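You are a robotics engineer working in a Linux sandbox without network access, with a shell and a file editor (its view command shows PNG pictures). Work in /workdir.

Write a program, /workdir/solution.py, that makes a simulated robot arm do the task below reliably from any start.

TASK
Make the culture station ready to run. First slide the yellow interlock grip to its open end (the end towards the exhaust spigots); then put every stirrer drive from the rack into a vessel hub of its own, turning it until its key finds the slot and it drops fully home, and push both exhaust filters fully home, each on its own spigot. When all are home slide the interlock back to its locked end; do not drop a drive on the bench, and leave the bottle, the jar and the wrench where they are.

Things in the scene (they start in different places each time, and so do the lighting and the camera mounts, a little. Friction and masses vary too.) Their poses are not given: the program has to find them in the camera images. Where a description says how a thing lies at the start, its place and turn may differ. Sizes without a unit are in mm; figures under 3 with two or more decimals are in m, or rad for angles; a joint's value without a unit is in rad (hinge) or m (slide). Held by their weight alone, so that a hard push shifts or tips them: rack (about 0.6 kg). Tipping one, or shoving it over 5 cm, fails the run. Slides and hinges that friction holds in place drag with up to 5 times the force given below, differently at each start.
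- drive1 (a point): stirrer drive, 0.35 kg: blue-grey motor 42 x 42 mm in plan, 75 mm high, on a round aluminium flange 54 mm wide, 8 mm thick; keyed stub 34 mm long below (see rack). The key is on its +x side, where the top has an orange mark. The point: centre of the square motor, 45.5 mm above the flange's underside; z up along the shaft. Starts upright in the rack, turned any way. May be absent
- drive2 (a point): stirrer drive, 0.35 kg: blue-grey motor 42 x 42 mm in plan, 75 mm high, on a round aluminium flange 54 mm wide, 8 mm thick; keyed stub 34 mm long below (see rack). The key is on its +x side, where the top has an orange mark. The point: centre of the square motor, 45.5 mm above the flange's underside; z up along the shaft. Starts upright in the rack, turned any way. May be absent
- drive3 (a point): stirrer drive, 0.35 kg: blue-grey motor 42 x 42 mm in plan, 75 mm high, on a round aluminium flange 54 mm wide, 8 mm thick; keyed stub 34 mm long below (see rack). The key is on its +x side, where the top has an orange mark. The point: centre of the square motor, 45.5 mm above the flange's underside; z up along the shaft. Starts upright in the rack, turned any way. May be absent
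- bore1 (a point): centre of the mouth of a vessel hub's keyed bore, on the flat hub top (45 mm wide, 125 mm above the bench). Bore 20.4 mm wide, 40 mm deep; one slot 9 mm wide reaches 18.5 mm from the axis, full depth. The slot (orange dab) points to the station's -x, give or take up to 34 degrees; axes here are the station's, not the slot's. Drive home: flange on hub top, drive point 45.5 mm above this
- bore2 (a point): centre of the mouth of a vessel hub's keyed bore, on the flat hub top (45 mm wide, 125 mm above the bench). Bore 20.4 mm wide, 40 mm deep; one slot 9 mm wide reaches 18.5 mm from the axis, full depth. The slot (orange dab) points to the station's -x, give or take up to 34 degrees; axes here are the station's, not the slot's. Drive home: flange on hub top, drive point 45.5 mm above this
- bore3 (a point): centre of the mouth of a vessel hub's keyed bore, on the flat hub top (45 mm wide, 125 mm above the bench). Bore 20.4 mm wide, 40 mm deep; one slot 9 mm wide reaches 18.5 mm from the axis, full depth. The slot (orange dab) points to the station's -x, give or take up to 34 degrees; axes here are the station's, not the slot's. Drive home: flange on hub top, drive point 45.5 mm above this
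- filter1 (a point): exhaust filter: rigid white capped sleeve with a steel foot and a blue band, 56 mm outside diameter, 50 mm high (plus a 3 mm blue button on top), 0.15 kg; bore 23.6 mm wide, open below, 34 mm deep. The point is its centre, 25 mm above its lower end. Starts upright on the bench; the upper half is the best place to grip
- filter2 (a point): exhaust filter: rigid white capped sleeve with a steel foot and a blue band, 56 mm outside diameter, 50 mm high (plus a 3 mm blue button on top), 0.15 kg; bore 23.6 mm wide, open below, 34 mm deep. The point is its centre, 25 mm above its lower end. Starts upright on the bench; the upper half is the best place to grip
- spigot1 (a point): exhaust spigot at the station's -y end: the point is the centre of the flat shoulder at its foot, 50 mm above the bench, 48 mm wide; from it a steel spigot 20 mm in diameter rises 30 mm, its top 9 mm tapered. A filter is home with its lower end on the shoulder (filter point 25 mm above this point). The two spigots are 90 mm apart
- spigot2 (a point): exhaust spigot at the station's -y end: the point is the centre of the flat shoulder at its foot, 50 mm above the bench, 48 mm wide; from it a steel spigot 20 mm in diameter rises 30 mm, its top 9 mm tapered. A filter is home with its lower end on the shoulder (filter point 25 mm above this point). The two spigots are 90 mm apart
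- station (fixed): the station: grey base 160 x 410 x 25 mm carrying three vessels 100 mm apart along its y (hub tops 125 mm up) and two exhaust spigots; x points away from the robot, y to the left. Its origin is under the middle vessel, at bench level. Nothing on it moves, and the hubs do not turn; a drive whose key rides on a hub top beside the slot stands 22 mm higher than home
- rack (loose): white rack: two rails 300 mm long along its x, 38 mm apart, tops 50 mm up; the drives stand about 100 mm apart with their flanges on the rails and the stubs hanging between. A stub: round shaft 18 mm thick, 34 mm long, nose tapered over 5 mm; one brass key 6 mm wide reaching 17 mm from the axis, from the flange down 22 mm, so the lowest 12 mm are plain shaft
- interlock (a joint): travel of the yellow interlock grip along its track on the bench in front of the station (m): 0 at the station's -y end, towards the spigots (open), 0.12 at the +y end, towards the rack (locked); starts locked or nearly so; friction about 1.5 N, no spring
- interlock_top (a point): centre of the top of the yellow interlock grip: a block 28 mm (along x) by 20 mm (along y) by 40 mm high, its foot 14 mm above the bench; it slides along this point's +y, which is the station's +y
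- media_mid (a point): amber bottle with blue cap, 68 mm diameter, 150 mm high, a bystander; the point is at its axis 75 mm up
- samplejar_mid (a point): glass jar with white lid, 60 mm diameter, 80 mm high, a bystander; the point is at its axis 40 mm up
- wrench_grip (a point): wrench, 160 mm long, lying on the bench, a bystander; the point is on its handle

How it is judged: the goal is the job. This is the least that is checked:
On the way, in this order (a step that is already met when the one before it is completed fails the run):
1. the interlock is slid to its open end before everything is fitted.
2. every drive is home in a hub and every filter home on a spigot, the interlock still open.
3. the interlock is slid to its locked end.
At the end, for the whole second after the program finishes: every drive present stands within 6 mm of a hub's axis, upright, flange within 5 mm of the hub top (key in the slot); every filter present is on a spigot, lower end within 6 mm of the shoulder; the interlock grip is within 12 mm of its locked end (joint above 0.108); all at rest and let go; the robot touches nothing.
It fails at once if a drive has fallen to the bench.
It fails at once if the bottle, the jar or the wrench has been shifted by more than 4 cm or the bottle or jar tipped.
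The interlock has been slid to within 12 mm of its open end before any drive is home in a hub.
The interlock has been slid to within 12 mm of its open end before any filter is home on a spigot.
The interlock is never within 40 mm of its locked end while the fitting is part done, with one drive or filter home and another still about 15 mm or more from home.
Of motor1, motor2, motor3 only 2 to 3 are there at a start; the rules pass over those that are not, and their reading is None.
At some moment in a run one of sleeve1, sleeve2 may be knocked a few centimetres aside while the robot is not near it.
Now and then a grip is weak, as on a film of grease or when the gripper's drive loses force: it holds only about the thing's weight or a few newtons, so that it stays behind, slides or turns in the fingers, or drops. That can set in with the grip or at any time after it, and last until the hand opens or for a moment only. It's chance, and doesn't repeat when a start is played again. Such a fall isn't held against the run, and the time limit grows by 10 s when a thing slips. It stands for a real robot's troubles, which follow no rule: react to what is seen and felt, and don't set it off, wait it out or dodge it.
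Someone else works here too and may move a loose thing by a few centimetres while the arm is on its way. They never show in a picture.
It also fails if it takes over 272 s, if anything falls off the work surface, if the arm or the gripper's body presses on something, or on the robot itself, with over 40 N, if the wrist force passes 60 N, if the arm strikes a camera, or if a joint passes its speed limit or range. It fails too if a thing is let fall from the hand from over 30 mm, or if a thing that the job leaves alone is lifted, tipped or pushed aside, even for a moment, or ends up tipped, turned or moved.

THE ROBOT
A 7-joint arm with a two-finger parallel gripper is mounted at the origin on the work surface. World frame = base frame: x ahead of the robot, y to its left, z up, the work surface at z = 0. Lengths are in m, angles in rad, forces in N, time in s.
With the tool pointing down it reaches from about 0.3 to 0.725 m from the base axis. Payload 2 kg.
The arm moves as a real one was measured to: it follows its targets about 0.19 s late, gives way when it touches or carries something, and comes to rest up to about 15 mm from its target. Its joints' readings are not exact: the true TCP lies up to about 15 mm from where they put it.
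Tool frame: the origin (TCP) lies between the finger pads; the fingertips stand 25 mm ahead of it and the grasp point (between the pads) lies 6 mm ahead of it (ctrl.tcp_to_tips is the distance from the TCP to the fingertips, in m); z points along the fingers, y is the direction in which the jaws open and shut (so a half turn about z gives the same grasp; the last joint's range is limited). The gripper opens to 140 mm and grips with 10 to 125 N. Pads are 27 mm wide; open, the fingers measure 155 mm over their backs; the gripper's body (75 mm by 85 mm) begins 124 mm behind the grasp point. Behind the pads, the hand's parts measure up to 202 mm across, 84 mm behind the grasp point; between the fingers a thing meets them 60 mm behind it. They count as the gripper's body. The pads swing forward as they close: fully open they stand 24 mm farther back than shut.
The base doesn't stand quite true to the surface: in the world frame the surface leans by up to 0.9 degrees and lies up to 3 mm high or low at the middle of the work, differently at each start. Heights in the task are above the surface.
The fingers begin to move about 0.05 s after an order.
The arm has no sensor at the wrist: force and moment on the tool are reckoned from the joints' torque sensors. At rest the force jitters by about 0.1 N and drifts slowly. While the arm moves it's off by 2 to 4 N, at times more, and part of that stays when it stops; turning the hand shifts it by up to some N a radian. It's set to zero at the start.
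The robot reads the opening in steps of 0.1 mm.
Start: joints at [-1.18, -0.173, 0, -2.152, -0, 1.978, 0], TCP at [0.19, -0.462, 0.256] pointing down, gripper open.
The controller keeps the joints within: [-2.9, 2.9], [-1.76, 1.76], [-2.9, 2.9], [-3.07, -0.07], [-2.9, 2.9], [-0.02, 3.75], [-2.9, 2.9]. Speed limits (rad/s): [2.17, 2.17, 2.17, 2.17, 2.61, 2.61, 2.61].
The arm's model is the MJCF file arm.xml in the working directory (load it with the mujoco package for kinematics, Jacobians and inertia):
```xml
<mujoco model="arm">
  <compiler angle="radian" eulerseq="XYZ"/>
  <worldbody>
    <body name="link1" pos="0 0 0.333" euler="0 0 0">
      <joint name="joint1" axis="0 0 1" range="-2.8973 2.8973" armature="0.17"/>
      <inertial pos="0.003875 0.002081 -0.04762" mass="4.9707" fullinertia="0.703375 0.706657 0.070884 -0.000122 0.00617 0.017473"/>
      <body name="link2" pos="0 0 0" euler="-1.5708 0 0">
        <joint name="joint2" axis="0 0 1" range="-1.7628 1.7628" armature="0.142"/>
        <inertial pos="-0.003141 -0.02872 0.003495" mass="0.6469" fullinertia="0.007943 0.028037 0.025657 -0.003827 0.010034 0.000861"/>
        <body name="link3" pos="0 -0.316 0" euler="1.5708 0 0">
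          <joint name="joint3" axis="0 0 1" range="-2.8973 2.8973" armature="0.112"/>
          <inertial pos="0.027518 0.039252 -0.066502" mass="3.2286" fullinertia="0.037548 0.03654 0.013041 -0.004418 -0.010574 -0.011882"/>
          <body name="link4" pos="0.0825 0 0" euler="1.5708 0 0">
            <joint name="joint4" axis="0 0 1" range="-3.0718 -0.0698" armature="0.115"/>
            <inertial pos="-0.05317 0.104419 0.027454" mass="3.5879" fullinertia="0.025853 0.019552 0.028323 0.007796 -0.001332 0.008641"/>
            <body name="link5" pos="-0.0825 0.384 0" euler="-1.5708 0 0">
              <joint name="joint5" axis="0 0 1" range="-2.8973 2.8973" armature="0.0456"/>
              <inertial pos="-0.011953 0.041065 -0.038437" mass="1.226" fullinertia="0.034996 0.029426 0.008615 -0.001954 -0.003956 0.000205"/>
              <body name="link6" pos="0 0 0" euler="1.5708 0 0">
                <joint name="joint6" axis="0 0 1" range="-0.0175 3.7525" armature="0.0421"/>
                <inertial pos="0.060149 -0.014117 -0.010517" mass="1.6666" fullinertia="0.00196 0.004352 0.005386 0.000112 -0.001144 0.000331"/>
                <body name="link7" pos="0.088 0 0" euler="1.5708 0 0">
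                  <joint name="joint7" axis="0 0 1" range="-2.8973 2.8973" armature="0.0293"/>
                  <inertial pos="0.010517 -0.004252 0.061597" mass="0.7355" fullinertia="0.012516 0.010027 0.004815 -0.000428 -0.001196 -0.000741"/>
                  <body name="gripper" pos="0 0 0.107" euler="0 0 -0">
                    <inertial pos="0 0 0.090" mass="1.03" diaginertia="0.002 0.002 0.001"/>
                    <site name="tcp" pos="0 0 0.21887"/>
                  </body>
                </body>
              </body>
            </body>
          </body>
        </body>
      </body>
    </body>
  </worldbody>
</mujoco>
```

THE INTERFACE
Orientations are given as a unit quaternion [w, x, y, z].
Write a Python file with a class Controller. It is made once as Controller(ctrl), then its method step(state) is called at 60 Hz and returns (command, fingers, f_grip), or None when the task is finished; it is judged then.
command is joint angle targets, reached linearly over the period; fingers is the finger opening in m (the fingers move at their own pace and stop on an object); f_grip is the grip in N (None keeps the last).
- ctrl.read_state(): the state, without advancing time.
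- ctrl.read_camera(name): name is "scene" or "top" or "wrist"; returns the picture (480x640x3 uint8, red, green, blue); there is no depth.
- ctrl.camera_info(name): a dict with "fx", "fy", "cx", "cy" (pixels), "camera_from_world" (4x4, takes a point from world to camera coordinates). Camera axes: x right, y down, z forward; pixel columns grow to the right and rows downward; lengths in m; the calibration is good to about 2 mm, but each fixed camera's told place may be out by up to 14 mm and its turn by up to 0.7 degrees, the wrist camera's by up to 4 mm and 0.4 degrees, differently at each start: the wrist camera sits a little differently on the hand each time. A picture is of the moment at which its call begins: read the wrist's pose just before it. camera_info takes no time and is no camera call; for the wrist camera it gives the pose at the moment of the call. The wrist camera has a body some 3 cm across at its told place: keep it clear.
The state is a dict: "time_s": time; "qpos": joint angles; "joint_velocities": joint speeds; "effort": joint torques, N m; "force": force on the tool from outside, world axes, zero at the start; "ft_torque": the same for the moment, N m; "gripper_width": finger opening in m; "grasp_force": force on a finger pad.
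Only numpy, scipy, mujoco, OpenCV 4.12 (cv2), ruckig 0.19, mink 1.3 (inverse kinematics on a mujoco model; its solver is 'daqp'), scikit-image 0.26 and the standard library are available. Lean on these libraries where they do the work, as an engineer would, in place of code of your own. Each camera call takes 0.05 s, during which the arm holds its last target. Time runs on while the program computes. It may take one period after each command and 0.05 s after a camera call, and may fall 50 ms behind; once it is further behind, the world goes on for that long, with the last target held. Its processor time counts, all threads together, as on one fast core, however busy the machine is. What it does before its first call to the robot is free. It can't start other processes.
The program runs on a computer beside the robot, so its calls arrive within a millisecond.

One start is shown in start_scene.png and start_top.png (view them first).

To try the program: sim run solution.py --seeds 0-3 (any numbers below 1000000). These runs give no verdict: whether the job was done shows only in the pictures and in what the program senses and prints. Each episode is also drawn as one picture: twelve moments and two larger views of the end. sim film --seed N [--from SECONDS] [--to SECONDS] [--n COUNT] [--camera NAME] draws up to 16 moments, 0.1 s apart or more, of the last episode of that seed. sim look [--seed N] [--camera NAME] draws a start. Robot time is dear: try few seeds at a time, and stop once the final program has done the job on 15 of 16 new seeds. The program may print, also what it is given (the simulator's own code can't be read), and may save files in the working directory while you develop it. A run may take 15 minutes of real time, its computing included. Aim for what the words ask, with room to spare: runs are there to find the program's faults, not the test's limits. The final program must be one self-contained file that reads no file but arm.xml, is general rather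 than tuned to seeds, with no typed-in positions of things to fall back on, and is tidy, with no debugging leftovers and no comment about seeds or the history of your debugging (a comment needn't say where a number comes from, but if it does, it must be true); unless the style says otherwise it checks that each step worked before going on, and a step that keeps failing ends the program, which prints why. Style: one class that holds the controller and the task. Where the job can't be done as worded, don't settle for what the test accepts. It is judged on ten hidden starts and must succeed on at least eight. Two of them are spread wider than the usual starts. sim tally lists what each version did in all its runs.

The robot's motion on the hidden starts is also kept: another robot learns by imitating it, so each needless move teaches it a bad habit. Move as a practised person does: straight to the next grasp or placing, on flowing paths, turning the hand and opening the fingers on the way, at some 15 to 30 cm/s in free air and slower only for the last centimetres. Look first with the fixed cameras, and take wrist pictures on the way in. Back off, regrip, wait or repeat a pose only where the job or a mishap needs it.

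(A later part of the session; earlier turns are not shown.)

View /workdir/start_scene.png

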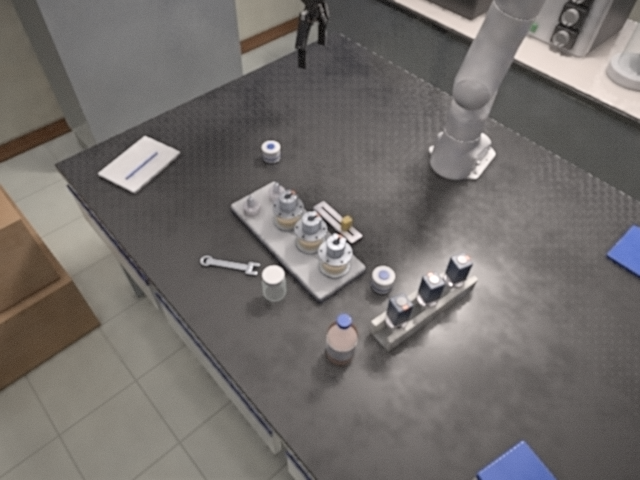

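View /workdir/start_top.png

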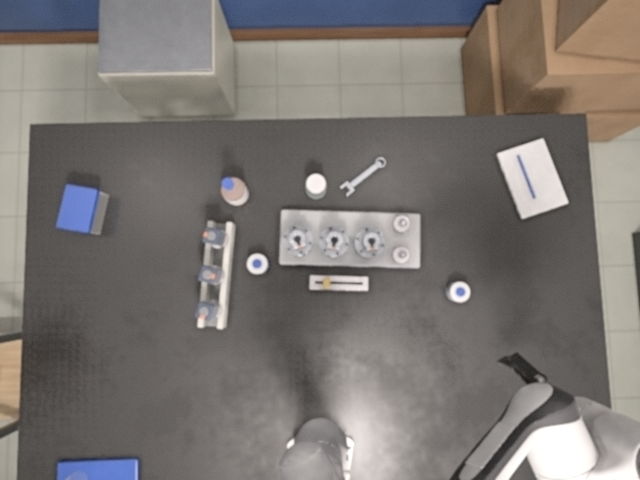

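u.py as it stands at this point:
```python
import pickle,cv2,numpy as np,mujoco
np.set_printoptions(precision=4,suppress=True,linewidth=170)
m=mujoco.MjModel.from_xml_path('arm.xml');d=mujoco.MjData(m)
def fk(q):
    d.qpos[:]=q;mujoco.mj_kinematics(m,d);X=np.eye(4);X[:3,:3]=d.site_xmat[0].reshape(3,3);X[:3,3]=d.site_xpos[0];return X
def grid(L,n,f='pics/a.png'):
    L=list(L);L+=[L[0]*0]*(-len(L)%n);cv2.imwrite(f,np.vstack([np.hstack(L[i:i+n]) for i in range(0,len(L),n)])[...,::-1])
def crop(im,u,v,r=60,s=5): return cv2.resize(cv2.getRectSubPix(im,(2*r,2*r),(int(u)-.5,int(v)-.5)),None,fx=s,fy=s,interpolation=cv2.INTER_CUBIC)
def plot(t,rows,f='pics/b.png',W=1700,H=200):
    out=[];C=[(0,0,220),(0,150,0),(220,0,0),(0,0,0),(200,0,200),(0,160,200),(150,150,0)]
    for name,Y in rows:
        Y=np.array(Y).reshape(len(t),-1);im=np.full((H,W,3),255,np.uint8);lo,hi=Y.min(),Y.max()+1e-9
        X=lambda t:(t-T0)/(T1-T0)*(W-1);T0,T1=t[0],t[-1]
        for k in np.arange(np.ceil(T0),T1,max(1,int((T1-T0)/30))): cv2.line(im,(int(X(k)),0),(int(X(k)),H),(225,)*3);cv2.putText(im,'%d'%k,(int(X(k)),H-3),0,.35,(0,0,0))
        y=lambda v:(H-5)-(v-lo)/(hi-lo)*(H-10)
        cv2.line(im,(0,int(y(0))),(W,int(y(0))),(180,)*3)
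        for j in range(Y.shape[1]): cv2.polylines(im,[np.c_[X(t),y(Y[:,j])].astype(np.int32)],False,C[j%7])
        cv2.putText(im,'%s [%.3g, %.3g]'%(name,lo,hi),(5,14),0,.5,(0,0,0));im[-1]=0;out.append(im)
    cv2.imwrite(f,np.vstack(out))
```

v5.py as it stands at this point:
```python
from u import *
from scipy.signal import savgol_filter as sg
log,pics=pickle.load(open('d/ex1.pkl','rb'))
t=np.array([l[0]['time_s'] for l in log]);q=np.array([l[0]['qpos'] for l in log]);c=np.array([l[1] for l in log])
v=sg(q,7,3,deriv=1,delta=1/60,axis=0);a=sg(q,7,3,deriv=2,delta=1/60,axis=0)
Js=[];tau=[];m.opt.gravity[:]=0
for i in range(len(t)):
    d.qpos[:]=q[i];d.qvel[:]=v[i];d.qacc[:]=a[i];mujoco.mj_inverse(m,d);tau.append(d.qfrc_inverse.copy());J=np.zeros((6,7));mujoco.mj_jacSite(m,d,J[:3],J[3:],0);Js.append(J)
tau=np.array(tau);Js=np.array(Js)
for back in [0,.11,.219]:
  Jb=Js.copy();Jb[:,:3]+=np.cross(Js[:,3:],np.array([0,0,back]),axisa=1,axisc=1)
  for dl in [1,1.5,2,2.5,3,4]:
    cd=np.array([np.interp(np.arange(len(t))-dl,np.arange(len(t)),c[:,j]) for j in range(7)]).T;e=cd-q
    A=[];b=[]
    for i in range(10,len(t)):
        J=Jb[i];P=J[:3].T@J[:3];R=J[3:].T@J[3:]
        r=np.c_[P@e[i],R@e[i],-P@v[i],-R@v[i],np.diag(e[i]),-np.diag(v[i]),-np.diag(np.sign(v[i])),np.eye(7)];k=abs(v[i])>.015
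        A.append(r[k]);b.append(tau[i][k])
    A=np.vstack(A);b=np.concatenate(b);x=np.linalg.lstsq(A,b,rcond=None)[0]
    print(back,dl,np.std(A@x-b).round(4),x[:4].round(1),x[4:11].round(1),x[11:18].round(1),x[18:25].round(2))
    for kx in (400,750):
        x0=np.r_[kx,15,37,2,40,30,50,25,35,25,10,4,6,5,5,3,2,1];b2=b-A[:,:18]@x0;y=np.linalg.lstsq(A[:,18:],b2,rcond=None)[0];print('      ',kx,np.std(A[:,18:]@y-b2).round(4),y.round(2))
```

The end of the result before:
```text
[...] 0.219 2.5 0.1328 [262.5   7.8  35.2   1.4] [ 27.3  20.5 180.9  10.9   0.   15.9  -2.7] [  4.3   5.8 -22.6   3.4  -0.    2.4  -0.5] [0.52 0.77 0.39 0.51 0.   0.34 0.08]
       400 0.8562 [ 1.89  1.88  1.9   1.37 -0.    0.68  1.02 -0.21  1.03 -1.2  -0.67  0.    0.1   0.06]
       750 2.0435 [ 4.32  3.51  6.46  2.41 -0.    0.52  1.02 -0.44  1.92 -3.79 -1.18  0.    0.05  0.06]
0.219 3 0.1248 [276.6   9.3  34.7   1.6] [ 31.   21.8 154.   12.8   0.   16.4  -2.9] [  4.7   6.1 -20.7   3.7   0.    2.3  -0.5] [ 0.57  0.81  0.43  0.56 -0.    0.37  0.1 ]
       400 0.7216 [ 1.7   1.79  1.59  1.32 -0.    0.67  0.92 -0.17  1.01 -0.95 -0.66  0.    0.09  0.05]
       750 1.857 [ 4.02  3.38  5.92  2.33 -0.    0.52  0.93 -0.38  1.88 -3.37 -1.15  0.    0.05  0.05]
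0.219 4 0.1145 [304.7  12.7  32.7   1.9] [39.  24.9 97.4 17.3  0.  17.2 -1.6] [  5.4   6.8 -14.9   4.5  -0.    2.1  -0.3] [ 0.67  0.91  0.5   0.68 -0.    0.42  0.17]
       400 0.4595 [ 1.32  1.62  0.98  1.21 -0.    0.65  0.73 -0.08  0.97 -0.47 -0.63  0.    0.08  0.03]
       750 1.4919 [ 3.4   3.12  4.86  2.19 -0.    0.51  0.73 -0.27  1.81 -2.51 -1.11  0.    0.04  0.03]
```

```bash
cd /workdir; sed -i 's/for back in \[0,.11,.219\]/for back in [.219]/; s/for dl in \[1,1.5,2,2.5,3,4\]/for dl in [4.5,5,5.5,6,6.5,7]/' v5.py; cat >> v5.py <<'E'
i=np.searchsorted(t,16.25)
for k in range(i,i+22): print(round(t[k],3),(c[k]-c[i])[[0,6]]*1e3,(q[k]-q[i])[[0,2,6]]*1e3,log[k][0]['effort'][[0,2]])
E
python v5.py
```

```text
0.219 4.5 0.1107 [321.8  14.6  31.7   2.1] [43.2 26.6 63.8 19.8 -0.  17.7  0.6] [  5.7   7.1 -11.8   4.9   0.    2.    0. ] [0.73 0.96 0.54 0.74 0.   0.44 0.24]
       400 0.3349 [ 1.13  1.53  0.69  1.16 -0.    0.64  0.63 -0.03  0.95 -0.23 -0.62  0.    0.08  0.02]
       750 1.3135 [ 3.09  2.98  4.34  2.11 -0.    0.51  0.64 -0.21  1.77 -2.09 -1.09  0.    0.04  0.02]
0.219 5 0.1134 [339.3  16.7  30.5   2.3] [47.6 28.4 28.2 22.4  0.  18.1  4.8] [ 5.9  7.4 -7.7  5.3 -0.   1.9  0.5] [ 0.78  1.02  0.57  0.81 -0.    0.47  0.34]
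       400 0.2278 [ 0.94  1.44  0.39  1.1  -0.    0.63  0.54  0.01  0.93  0.01 -0.61  0.    0.07  0.  ]
       750 1.1417 [ 2.78  2.85  3.82  2.03  0.    0.51  0.54 -0.15  1.74 -1.67 -1.07  0.    0.04  0.  ]
0.219 5.5 0.1164 [363.8  18.7  29.9   2.4] [52.5 30.2  2.7 25.4 -0.  18.8 10. ] [ 6.1  7.7  0.5  5.7 -0.   1.8  1.1] [ 0.85  1.09  0.49  0.89 -0.    0.5   0.46]
       400 0.1659 [ 0.74  1.35  0.09  1.05 -0.    0.62  0.44  0.06  0.9   0.24 -0.59  0.    0.07 -0.01]
       750 0.974 [ 2.47  2.71  3.3   1.95 -0.    0.5   0.44 -0.09  1.7  -1.27 -1.05  0.    0.03 -0.01]
0.219 6 0.1411 [382.   20.2  28.4   2.4] [ 56.9  32.6 -13.4  27.4   0.   19.4  11.4] [ 6.1  8.1 11.9  5.9  0.   1.7  1.2] [0.9  1.15 0.32 0.95 0.   0.53 0.5 ]
       400 0.211 [ 0.55  1.26 -0.2   0.99 -0.    0.61  0.34  0.1   0.88  0.47 -0.58  0.    0.06 -0.02]
       750 0.8252 [ 2.16  2.57  2.77  1.87 -0.    0.5   0.35 -0.03  1.66 -0.87 -1.03  0.    0.03 -0.02]
0.219 6.5 0.1719 [402.6  21.   27.2   2.4] [60.7 35.4 29.9 28.3  0.  20.3  3.3] [ 5.9  8.4 38.   5.9 -0.   1.6  0.2] [ 0.95  1.22 -0.29  0.98 -0.    0.55  0.38]
       400 0.3151 [ 0.35  1.16 -0.52  0.93  0.    0.6   0.25  0.15  0.85  0.67 -0.57  0.    0.06 -0.03]
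       750 0.6957 [ 1.84  2.43  2.2   1.79 -0.    0.5   0.25  0.03  1.61 -0.53 -1.02  0.    0.03 -0.03]
0.219 7 0.2236 [405.6  20.7  24.7   2.1] [58.9 38.7 97.5 24.8  0.  20.5 -8.8] [ 5.2  8.7 67.   5.1  0.   1.5 -1. ] [ 0.92  1.26 -1.04  0.91 -0.    0.54  0.17]
       400 0.4453 [ 0.15  1.07 -0.84  0.87  0.    0.59  0.15  0.19  0.83  0.86 -0.56  0.    0.05 -0.04]
       750 0.6181 [ 1.51  2.29  1.64  1.7  -0.    0.49  0.15  0.09  1.57 -0.19 -1.    0.    0.02 -0.04]
16.25 [0. 0.] [0. 0. 0.] [-0.4136 -1.2515]
16.267 [-0. -0.] [ 0.0121 -0.0053  0.0071] [-0.4347 -1.156 ]
16.283 [-0. -0.] [ 0.0017  0.0051 -0.0037] [-0.5433 -1.1599]
16.3 [-0. -0.] [0.0184 0.0263 0.0159] [-0.4923 -1.2723]
16.317 [-0. -0.] [ 0.0052  0.0264 -0.0147] [-0.5532 -1.201 ]
16.333 [-0. -0.] [ 0.0014 -0.0003 -0.0043] [-0.4446 -1.1378]
16.35 [7.4534 7.4534] [-0.0048  0.001   0.0309] [-0.4849 -1.2889]
16.367 [28.012  28.0119] [ 0.0036  0.0345 -0.0087] [-0.4702 -1.2452]
16.383 [35.4283 35.4282] [ 0.0039  0.0415 -0.0237] [-0.5066 -1.2732]
16.4 [35.4283 35.4282] [-0.0158  0.0104 -0.0239] [-0.4488 -1.2987]
16.417 [35.4283 35.4282] [0.01   0.0181 0.0221] [-0.5421 -1.2371]
16.433 [35.4283 35.4282] [0.0704 0.0044 0.0409] [-0.0772 -0.8509]
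16.45 [35.4283 35.4282] [0.4074 0.0136 0.4027] [1.891  0.5577]
16.467 [35.4283 35.4282] [ 1.269  -0.0943  1.635 ] [4.17   2.4761]
16.483 [35.4283 35.4282] [ 2.5652 -0.1791  3.6226] [4.5234 2.7781]
16.5 [35.4283 35.4282] [ 4.3554 -0.174   6.0851] [3.1771 1.8102]
16.517 [35.4283 35.4282] [ 6.6924 -0.1827  8.6921] [3.0387 1.7897]
16.533 [35.4283 35.4282] [ 9.3796 -0.1648 11.4545] [2.1086 0.9573]
16.55 [35.4283 35.4282] [12.3314 -0.157  14.2745] [1.123  0.2768]
16.567 [35.4283 35.4282] [15.3795 -0.1625 17.0454] [-0.1619 -0.774 ]
16.583 [35.4283 35.4282] [18.5065 -0.1533 19.8146] [-0.5254 -1.1321]
16.6 [35.4283 35.4282] [21.5866 -0.1682 22.4163] [-0.8239 -1.1764]
```

```bash
cd /workdir; cat > ba.py <<'E'
from u import *
import sys
from scipy.spatial.transform import Rotation as Ro
from scipy.optimize import least_squares
from scipy.ndimage import map_coordinates as mc
log,pics=pickle.load(open('d/ex1.pkl','rb'))
def T(v):
    X=np.eye(4);X[:3,:3]=cv2.Rodrigues(np.array(v[3:6],float))[0];X[:3,3]=v[:3];return X
inv=np.linalg.inv
K=pics[0][1]
def proj(X,P,k=(0,0,0,0)):
    p=P@X[:3,:3].T+X[:3,3];n=p[:,:2]/p[:,2:];n=n*(1+k[0]+k[1]*(n**2).sum(1,keepdims=True));return n*K['fx']+[K['cx']+k[2]*100,K['cy']+k[3]*100]
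# g: bolt r, bolt z, bolt size, plate y hi, y lo, half x, seg angle, inradius, slots x3, dab r0,r1, dab half w, dab z, slot half w
g0=np.array([.034,.096,.0033,.155,-.255,.08,.72,.0102,-.07,.5,.6,.0185,.024,.0045,.126,.0045])
def model(g):
    P=[];N=[];C=[];G=[]
    def add(p,n,c,gr):P.append(p);N.append(n);C.append(c);G.append(gr)
    for h in range(3):
        o=np.array([0,.1*(h-1),0])
        for b in range(6):
            for a in np.arange(8)*np.pi/4:
                n=np.array([np.cos(a),np.sin(a),0]);A=b*np.pi/3+BA+g[16];add(o+[g[0]*np.cos(A),g[0]*np.sin(A),g[1]]+g[2]*n,n,0,0)
        s=np.pi-g[8+h];R=T([0,0,0,0,0,s])[:3,:3]
        for k in range(-3,4):
            a=np.pi+k*g[6];n=np.array([np.cos(a),np.sin(a),0]);t=np.array([-n[1],n[0],0])
            for u in(-.002,0,.002):add(o+R@(n*g[7]+t*u+[0,0,.125]),R@n,0,1)
        for sg in(-1,1):
            for u in(.012,.014,.016):add(o+R@[u,sg*g[15],.125],R@[0,sg,0],0,1)
            for u in(.020,.022):add(o+R@[u,sg*g[13],g[14]],R@[0,-sg,0],1,2)
        for u in(-.002,0,.002):
            add(o+R@[g[11],u,g[14]],R@[1,0,0],1,2);add(o+R@[g[12],u,g[14]],R@[-1,0,0],1,2)
    for y in np.linspace(-.24,.14,25):
        for sg in(-1,1):add([sg*g[5],y,.024],[-sg,0,0],0,3)
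    for x in np.linspace(-.07,.07,12):add([x,g[3],.024],[0,-1,0],0,3);add([x,g[4],.024],[0,1,0],0,3)
    return np.array(P),np.array(N,float),np.array(C),np.array(G)
BA=.25;g0=np.r_[g0,0]
# seed pose from picture 2
uv=np.array([[181,134],[533,182],[175,267],[307.5,223],[419,232],[526,241]],float);P=np.array([[-.08,-.255,.025],[-.08,.155,.025],[.08,-.255,.025],[0,-.1,.125],[0,0,.125],[0,.1,.125]])
r=least_squares(lambda v:(proj(pics[2][1]['camera_from_world']@T(v),P)-uv).ravel(),[.57,-.04,0,0,0,0]);print(r.x,r.fun);S=T(r.x)
ids=[0,1,2,3,4,8,9,10]
X0=[pics[i][1]['camera_from_world']@S for i in ids]
def chans(im):
    f=im.astype(np.float32);return [cv2.GaussianBlur(c,(0,0),.7) for c in(f.mean(2),f[...,0]-f[...,2])]
CH=[chans(pics[i][2]) for i in ids]
def samp(ch,C,p): 
    o=np.zeros(p.shape[:-1])
    for c in(0,1):o[C==c]=mc(ch[c],[p[C==c][...,1],p[C==c][...,0]],order=1)
    return o
def geo(X,g,k):
    P,N,C,G=model(g);p=proj(X,P,k);t=proj(X,P+1e-4*np.cross(N,[0,0,1]),k)-p;n=np.c_[-t[:,1],t[:,0]];n/=np.linalg.norm(n,axis=1)[:,None];n*=np.sign((n*(proj(X,P+1e-4*N,k)-p)).sum(1))[:,None]
    c=inv(X)[:3,3];ok=(p[:,0]>8)&(p[:,0]<632)&(p[:,1]>8)&((p[:,1]<254)|((p[:,0]>440)&(p[:,1]<310)))&((G!=3)|(((c-P)*N).sum(1)>0))
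    for h in range(3):
        for z in(.11,.125):
            q=P+(c-P)*((z-P[:,2])/(c[2]-P[:,2]))[:,None];ok&=(P[:,2]>.12)|(np.hypot(q[:,0],q[:,1]-.1*(h-1))>.029)
        q=P+(c-P)*((.09-P[:,2])/(c[2]-P[:,2]))[:,None];ok&=(G!=3)|(np.hypot(q[:,0],q[:,1]-.1*(h-1))>.046)
    return p,n,C,G,ok
for j in range(len(ids)):
    p,n,C,G,ok=geo(X0[j],g0,[0]*4);sh=np.mgrid[-20:21,-20:21].reshape(2,-1).T
    s=np.clip(samp(CH[j],C[ok],(p+1.5*n)[ok,None]+sh)-samp(CH[j],C[ok],(p-1.5*n)[ok,None]+sh),-30,30).mean(0);b=sh[s.argmax()];print(ids[j],b,s.max())
    X0[j]=T([0,0,0,-b[1]/354,b[0]/354,0])@X0[j]
for free in(1e-5,1):
  x=np.r_[g0,np.zeros(4+6*len(ids))];ng=len(g0);x0=x.copy()
  for R in(5,4,3,2,2):
    M=[]
    for j in range(len(ids)):
        p,n,C,G,ok=geo(T(x[ng+4+6*j:])@X0[j],x[:ng],x[ng:]);s=np.arange(-R,R+.01,.1)
        q=p[:,None]+s[:,None]*n[:,None];gr=samp(CH[j],C,q+.7*n[:,None])-samp(CH[j],C,q-.7*n[:,None]);b=gr.argmax(1);ok&=(gr.max(1)>10)&(b>0)&(b<len(s)-1);M.append((p+s[b,None]*n,n,ok))
    def f(x):
        P=model(x[:ng])[0];return np.concatenate([((proj(T(x[ng+4+6*j:])@X0[j],P,x[ng:])-m_[0])*m_[1]).sum(1)[m_[2]] for j,m_ in enumerate(M)]+[x[ng:ng+4]/free,(x-x0)*20])
    r=least_squares(f,x,loss='soft_l1',f_scale=.3,x_scale='jac',max_nfev=25);x=r.x
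  print('med',np.median(abs(r.fun)),'g',x[:ng]*1e3,'k',x[ng:ng+4])
  Xs=[T(x[ng+4+6*j:])@X0[j] for j in range(len(ids))]
  for j,i in enumerate(ids):
    W=inv(pics[i][1]['camera_from_world'])@Xs[j];print(i,M[j][2].sum(),W[:3,3]*1e3,Ro.from_matrix(W[:3,:3]).as_rotvec(degrees=True))
  Cm=inv(fk(pics[0][0]['qpos']))@inv(pics[0][1]['camera_from_world']);P=model(x[:ng])[0]
  def f2(y,split=False):
    L=[((proj(inv(fk(pics[i][0]['qpos']+y[:7])@Cm@T(y[7:13]))@S@T(y[13:19]),P,x[ng:])-m_[0])*m_[1]).sum(1)[m_[2]] for i,m_ in zip(ids,M)]
    return L if split else np.concatenate(L+[y[:13]/np.r_[[.01]*7,[.003]*3,[.005]*3]*.3])
  r=least_squares(f2,np.zeros(19),loss='soft_l1',f_scale=.3,x_scale='jac');print('kin',[np.median(abs(a)).round(2) for a in f2(r.x,1)],r.x*1e3)
pickle.dump((ids,Xs,x[ng:ng+4],r.x,Cm,S),open('d/ba.pkl','wb'))
L=[]
for j in (1,2,3,6):
    im=cv2.resize(pics[ids[j]][2][:330],None,fx=1.5,fy=1.5)
    for p in proj(Xs[j],P,x[ng:])[M[j][2]]:cv2.circle(im,tuple(np.round((p+.5)*1.5-.5).astype(int)),1,(255,0,0),-1)
    L.append(im)
grid(L,2)
E
time python ba.py
```

View /workdir/pics/a.png

```text
[ 0.5813 -0.0569 -0.0036 -0.0079 -0.1578 -0.1031] [ 4.0526 -0.2967 -1.182  -5.2297 -2.7123  2.9904  0.8681 -3.3394 -1.0136  0.7347 -0.0585  4.6105]
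0 [-3  7] 10.364661195109385
1 [2 7] 16.192579703994944
2 [-1  4] 14.913171602674753
3 [-1  3] 15.58040538637396
4 [-3  2] 13.711963452357153
8 [-3  7] 21.834821037415946
9 [ 5 -1] 21.680160017574536
10 [-12  10] 30.0
med 0.19510422733464422 g [  30.2448   93.8832    3.6659  155.2598 -254.6513   77.8057  703.3842   10.1383 -169.6942  416.4301  534.9462   17.7895   23.8455    4.9039  127.0729    4.5124
   17.2165] k [-0. -0.  0.  0.]
0 54 [579.5519 -62.3635  -6.4989] [-0.2118 -5.7587 -6.6906]
1 102 [582.5974 -57.8633  -3.0265] [-1.2926 -7.0982 -6.6714]
2 159 [581.1352 -58.0451  -1.3201] [-0.6252 -7.2256 -6.7527]
3 117 [579.6984 -57.7869   1.4287] [-0.7628 -7.522  -6.627 ]
4 117 [578.534  -57.4425   3.2835] [-0.776  -7.8406 -6.5773]
8 73 [576.6017 -65.4145   7.4712] [-1.4346 -8.0425 -6.9336]
9 81 [575.2269 -57.6286   2.8644] [-0.6943 -7.3145 -6.629 ]
10 0 [597.5148 -76.8653   3.1731] [ -2.261  -10.7887  -6.1895]
kin [np.float64(0.49), np.float64(0.47), np.float64(0.2), np.float64(0.13), np.float64(0.26), np.float64(0.25), np.float64(0.27), np.float64(nan)] [ -0.       3.4805   4.1847   2.1873  25.6455  -5.1052 -40.7782   0.1944  -2.1304  -7.4419  -0.6537  -2.8957  -3.6087  -5.2908  11.3064  11.6294  15.3629  30.4549
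  20.5976]
med 0.19468349102067503 g [  29.8576   91.9713    3.6625  153.9632 -257.9157   77.7293  701.999    10.135  -161.3807  415.8475  530.1722   17.5083   23.4657    4.8808  125.6295    4.4612
   20.6103] k [-0.0501 -0.0081  0.0082  0.3528]
0 55 [537.9999 -42.3718   6.8091] [ 1.2793 -2.3518 -6.4079]
1 101 [543.2868 -55.1475   4.4006] [-0.2404 -1.9199 -6.4102]
2 163 [535.3471 -57.9275   7.0138] [-0.31   -2.0973 -6.5279]
3 123 [537.0329 -57.974    9.0308] [-0.6963 -2.172  -6.4388]
4 119 [535.9997 -57.7329  11.4315] [-0.8195 -2.4832 -6.468 ]
8 70 [575.4397 -17.9066  11.0044] [ 4.2937 -7.7091 -7.1902]
9 77 [577.3105 -94.9136  12.641 ] [-1.6674 -8.2825 -6.8513]
10 0 [597.5148 -76.8653   3.1731] [ -2.261  -10.7887  -6.1895]
kin [np.float64(0.5), np.float64(0.22), np.float64(0.35), np.float64(0.16), np.float64(0.34), np.float64(0.3), np.float64(0.41), np.float64(nan)] [ -0.0001  -9.8014   9.3433 -17.5003  17.1734  18.3276 -30.7229  -1.4097   5.9554  -7.2338 -87.165    2.811   -1.8082   0.1559  11.5848  25.2082  22.6867  21.0627
  21.2921]
numpy/_core/fromnumeric.py:3860: RuntimeWarning: Mean of empty slice.
  return _methods._mean(a, axis=axis, dtype=dtype,
numpy/_core/_methods.py:144: RuntimeWarning: invalid value encountered in scalar divide
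  ret = ret.dtype.type(ret / rcount)

real	0m26.703s
user	0m56.028s
sys	0m0.264s
```

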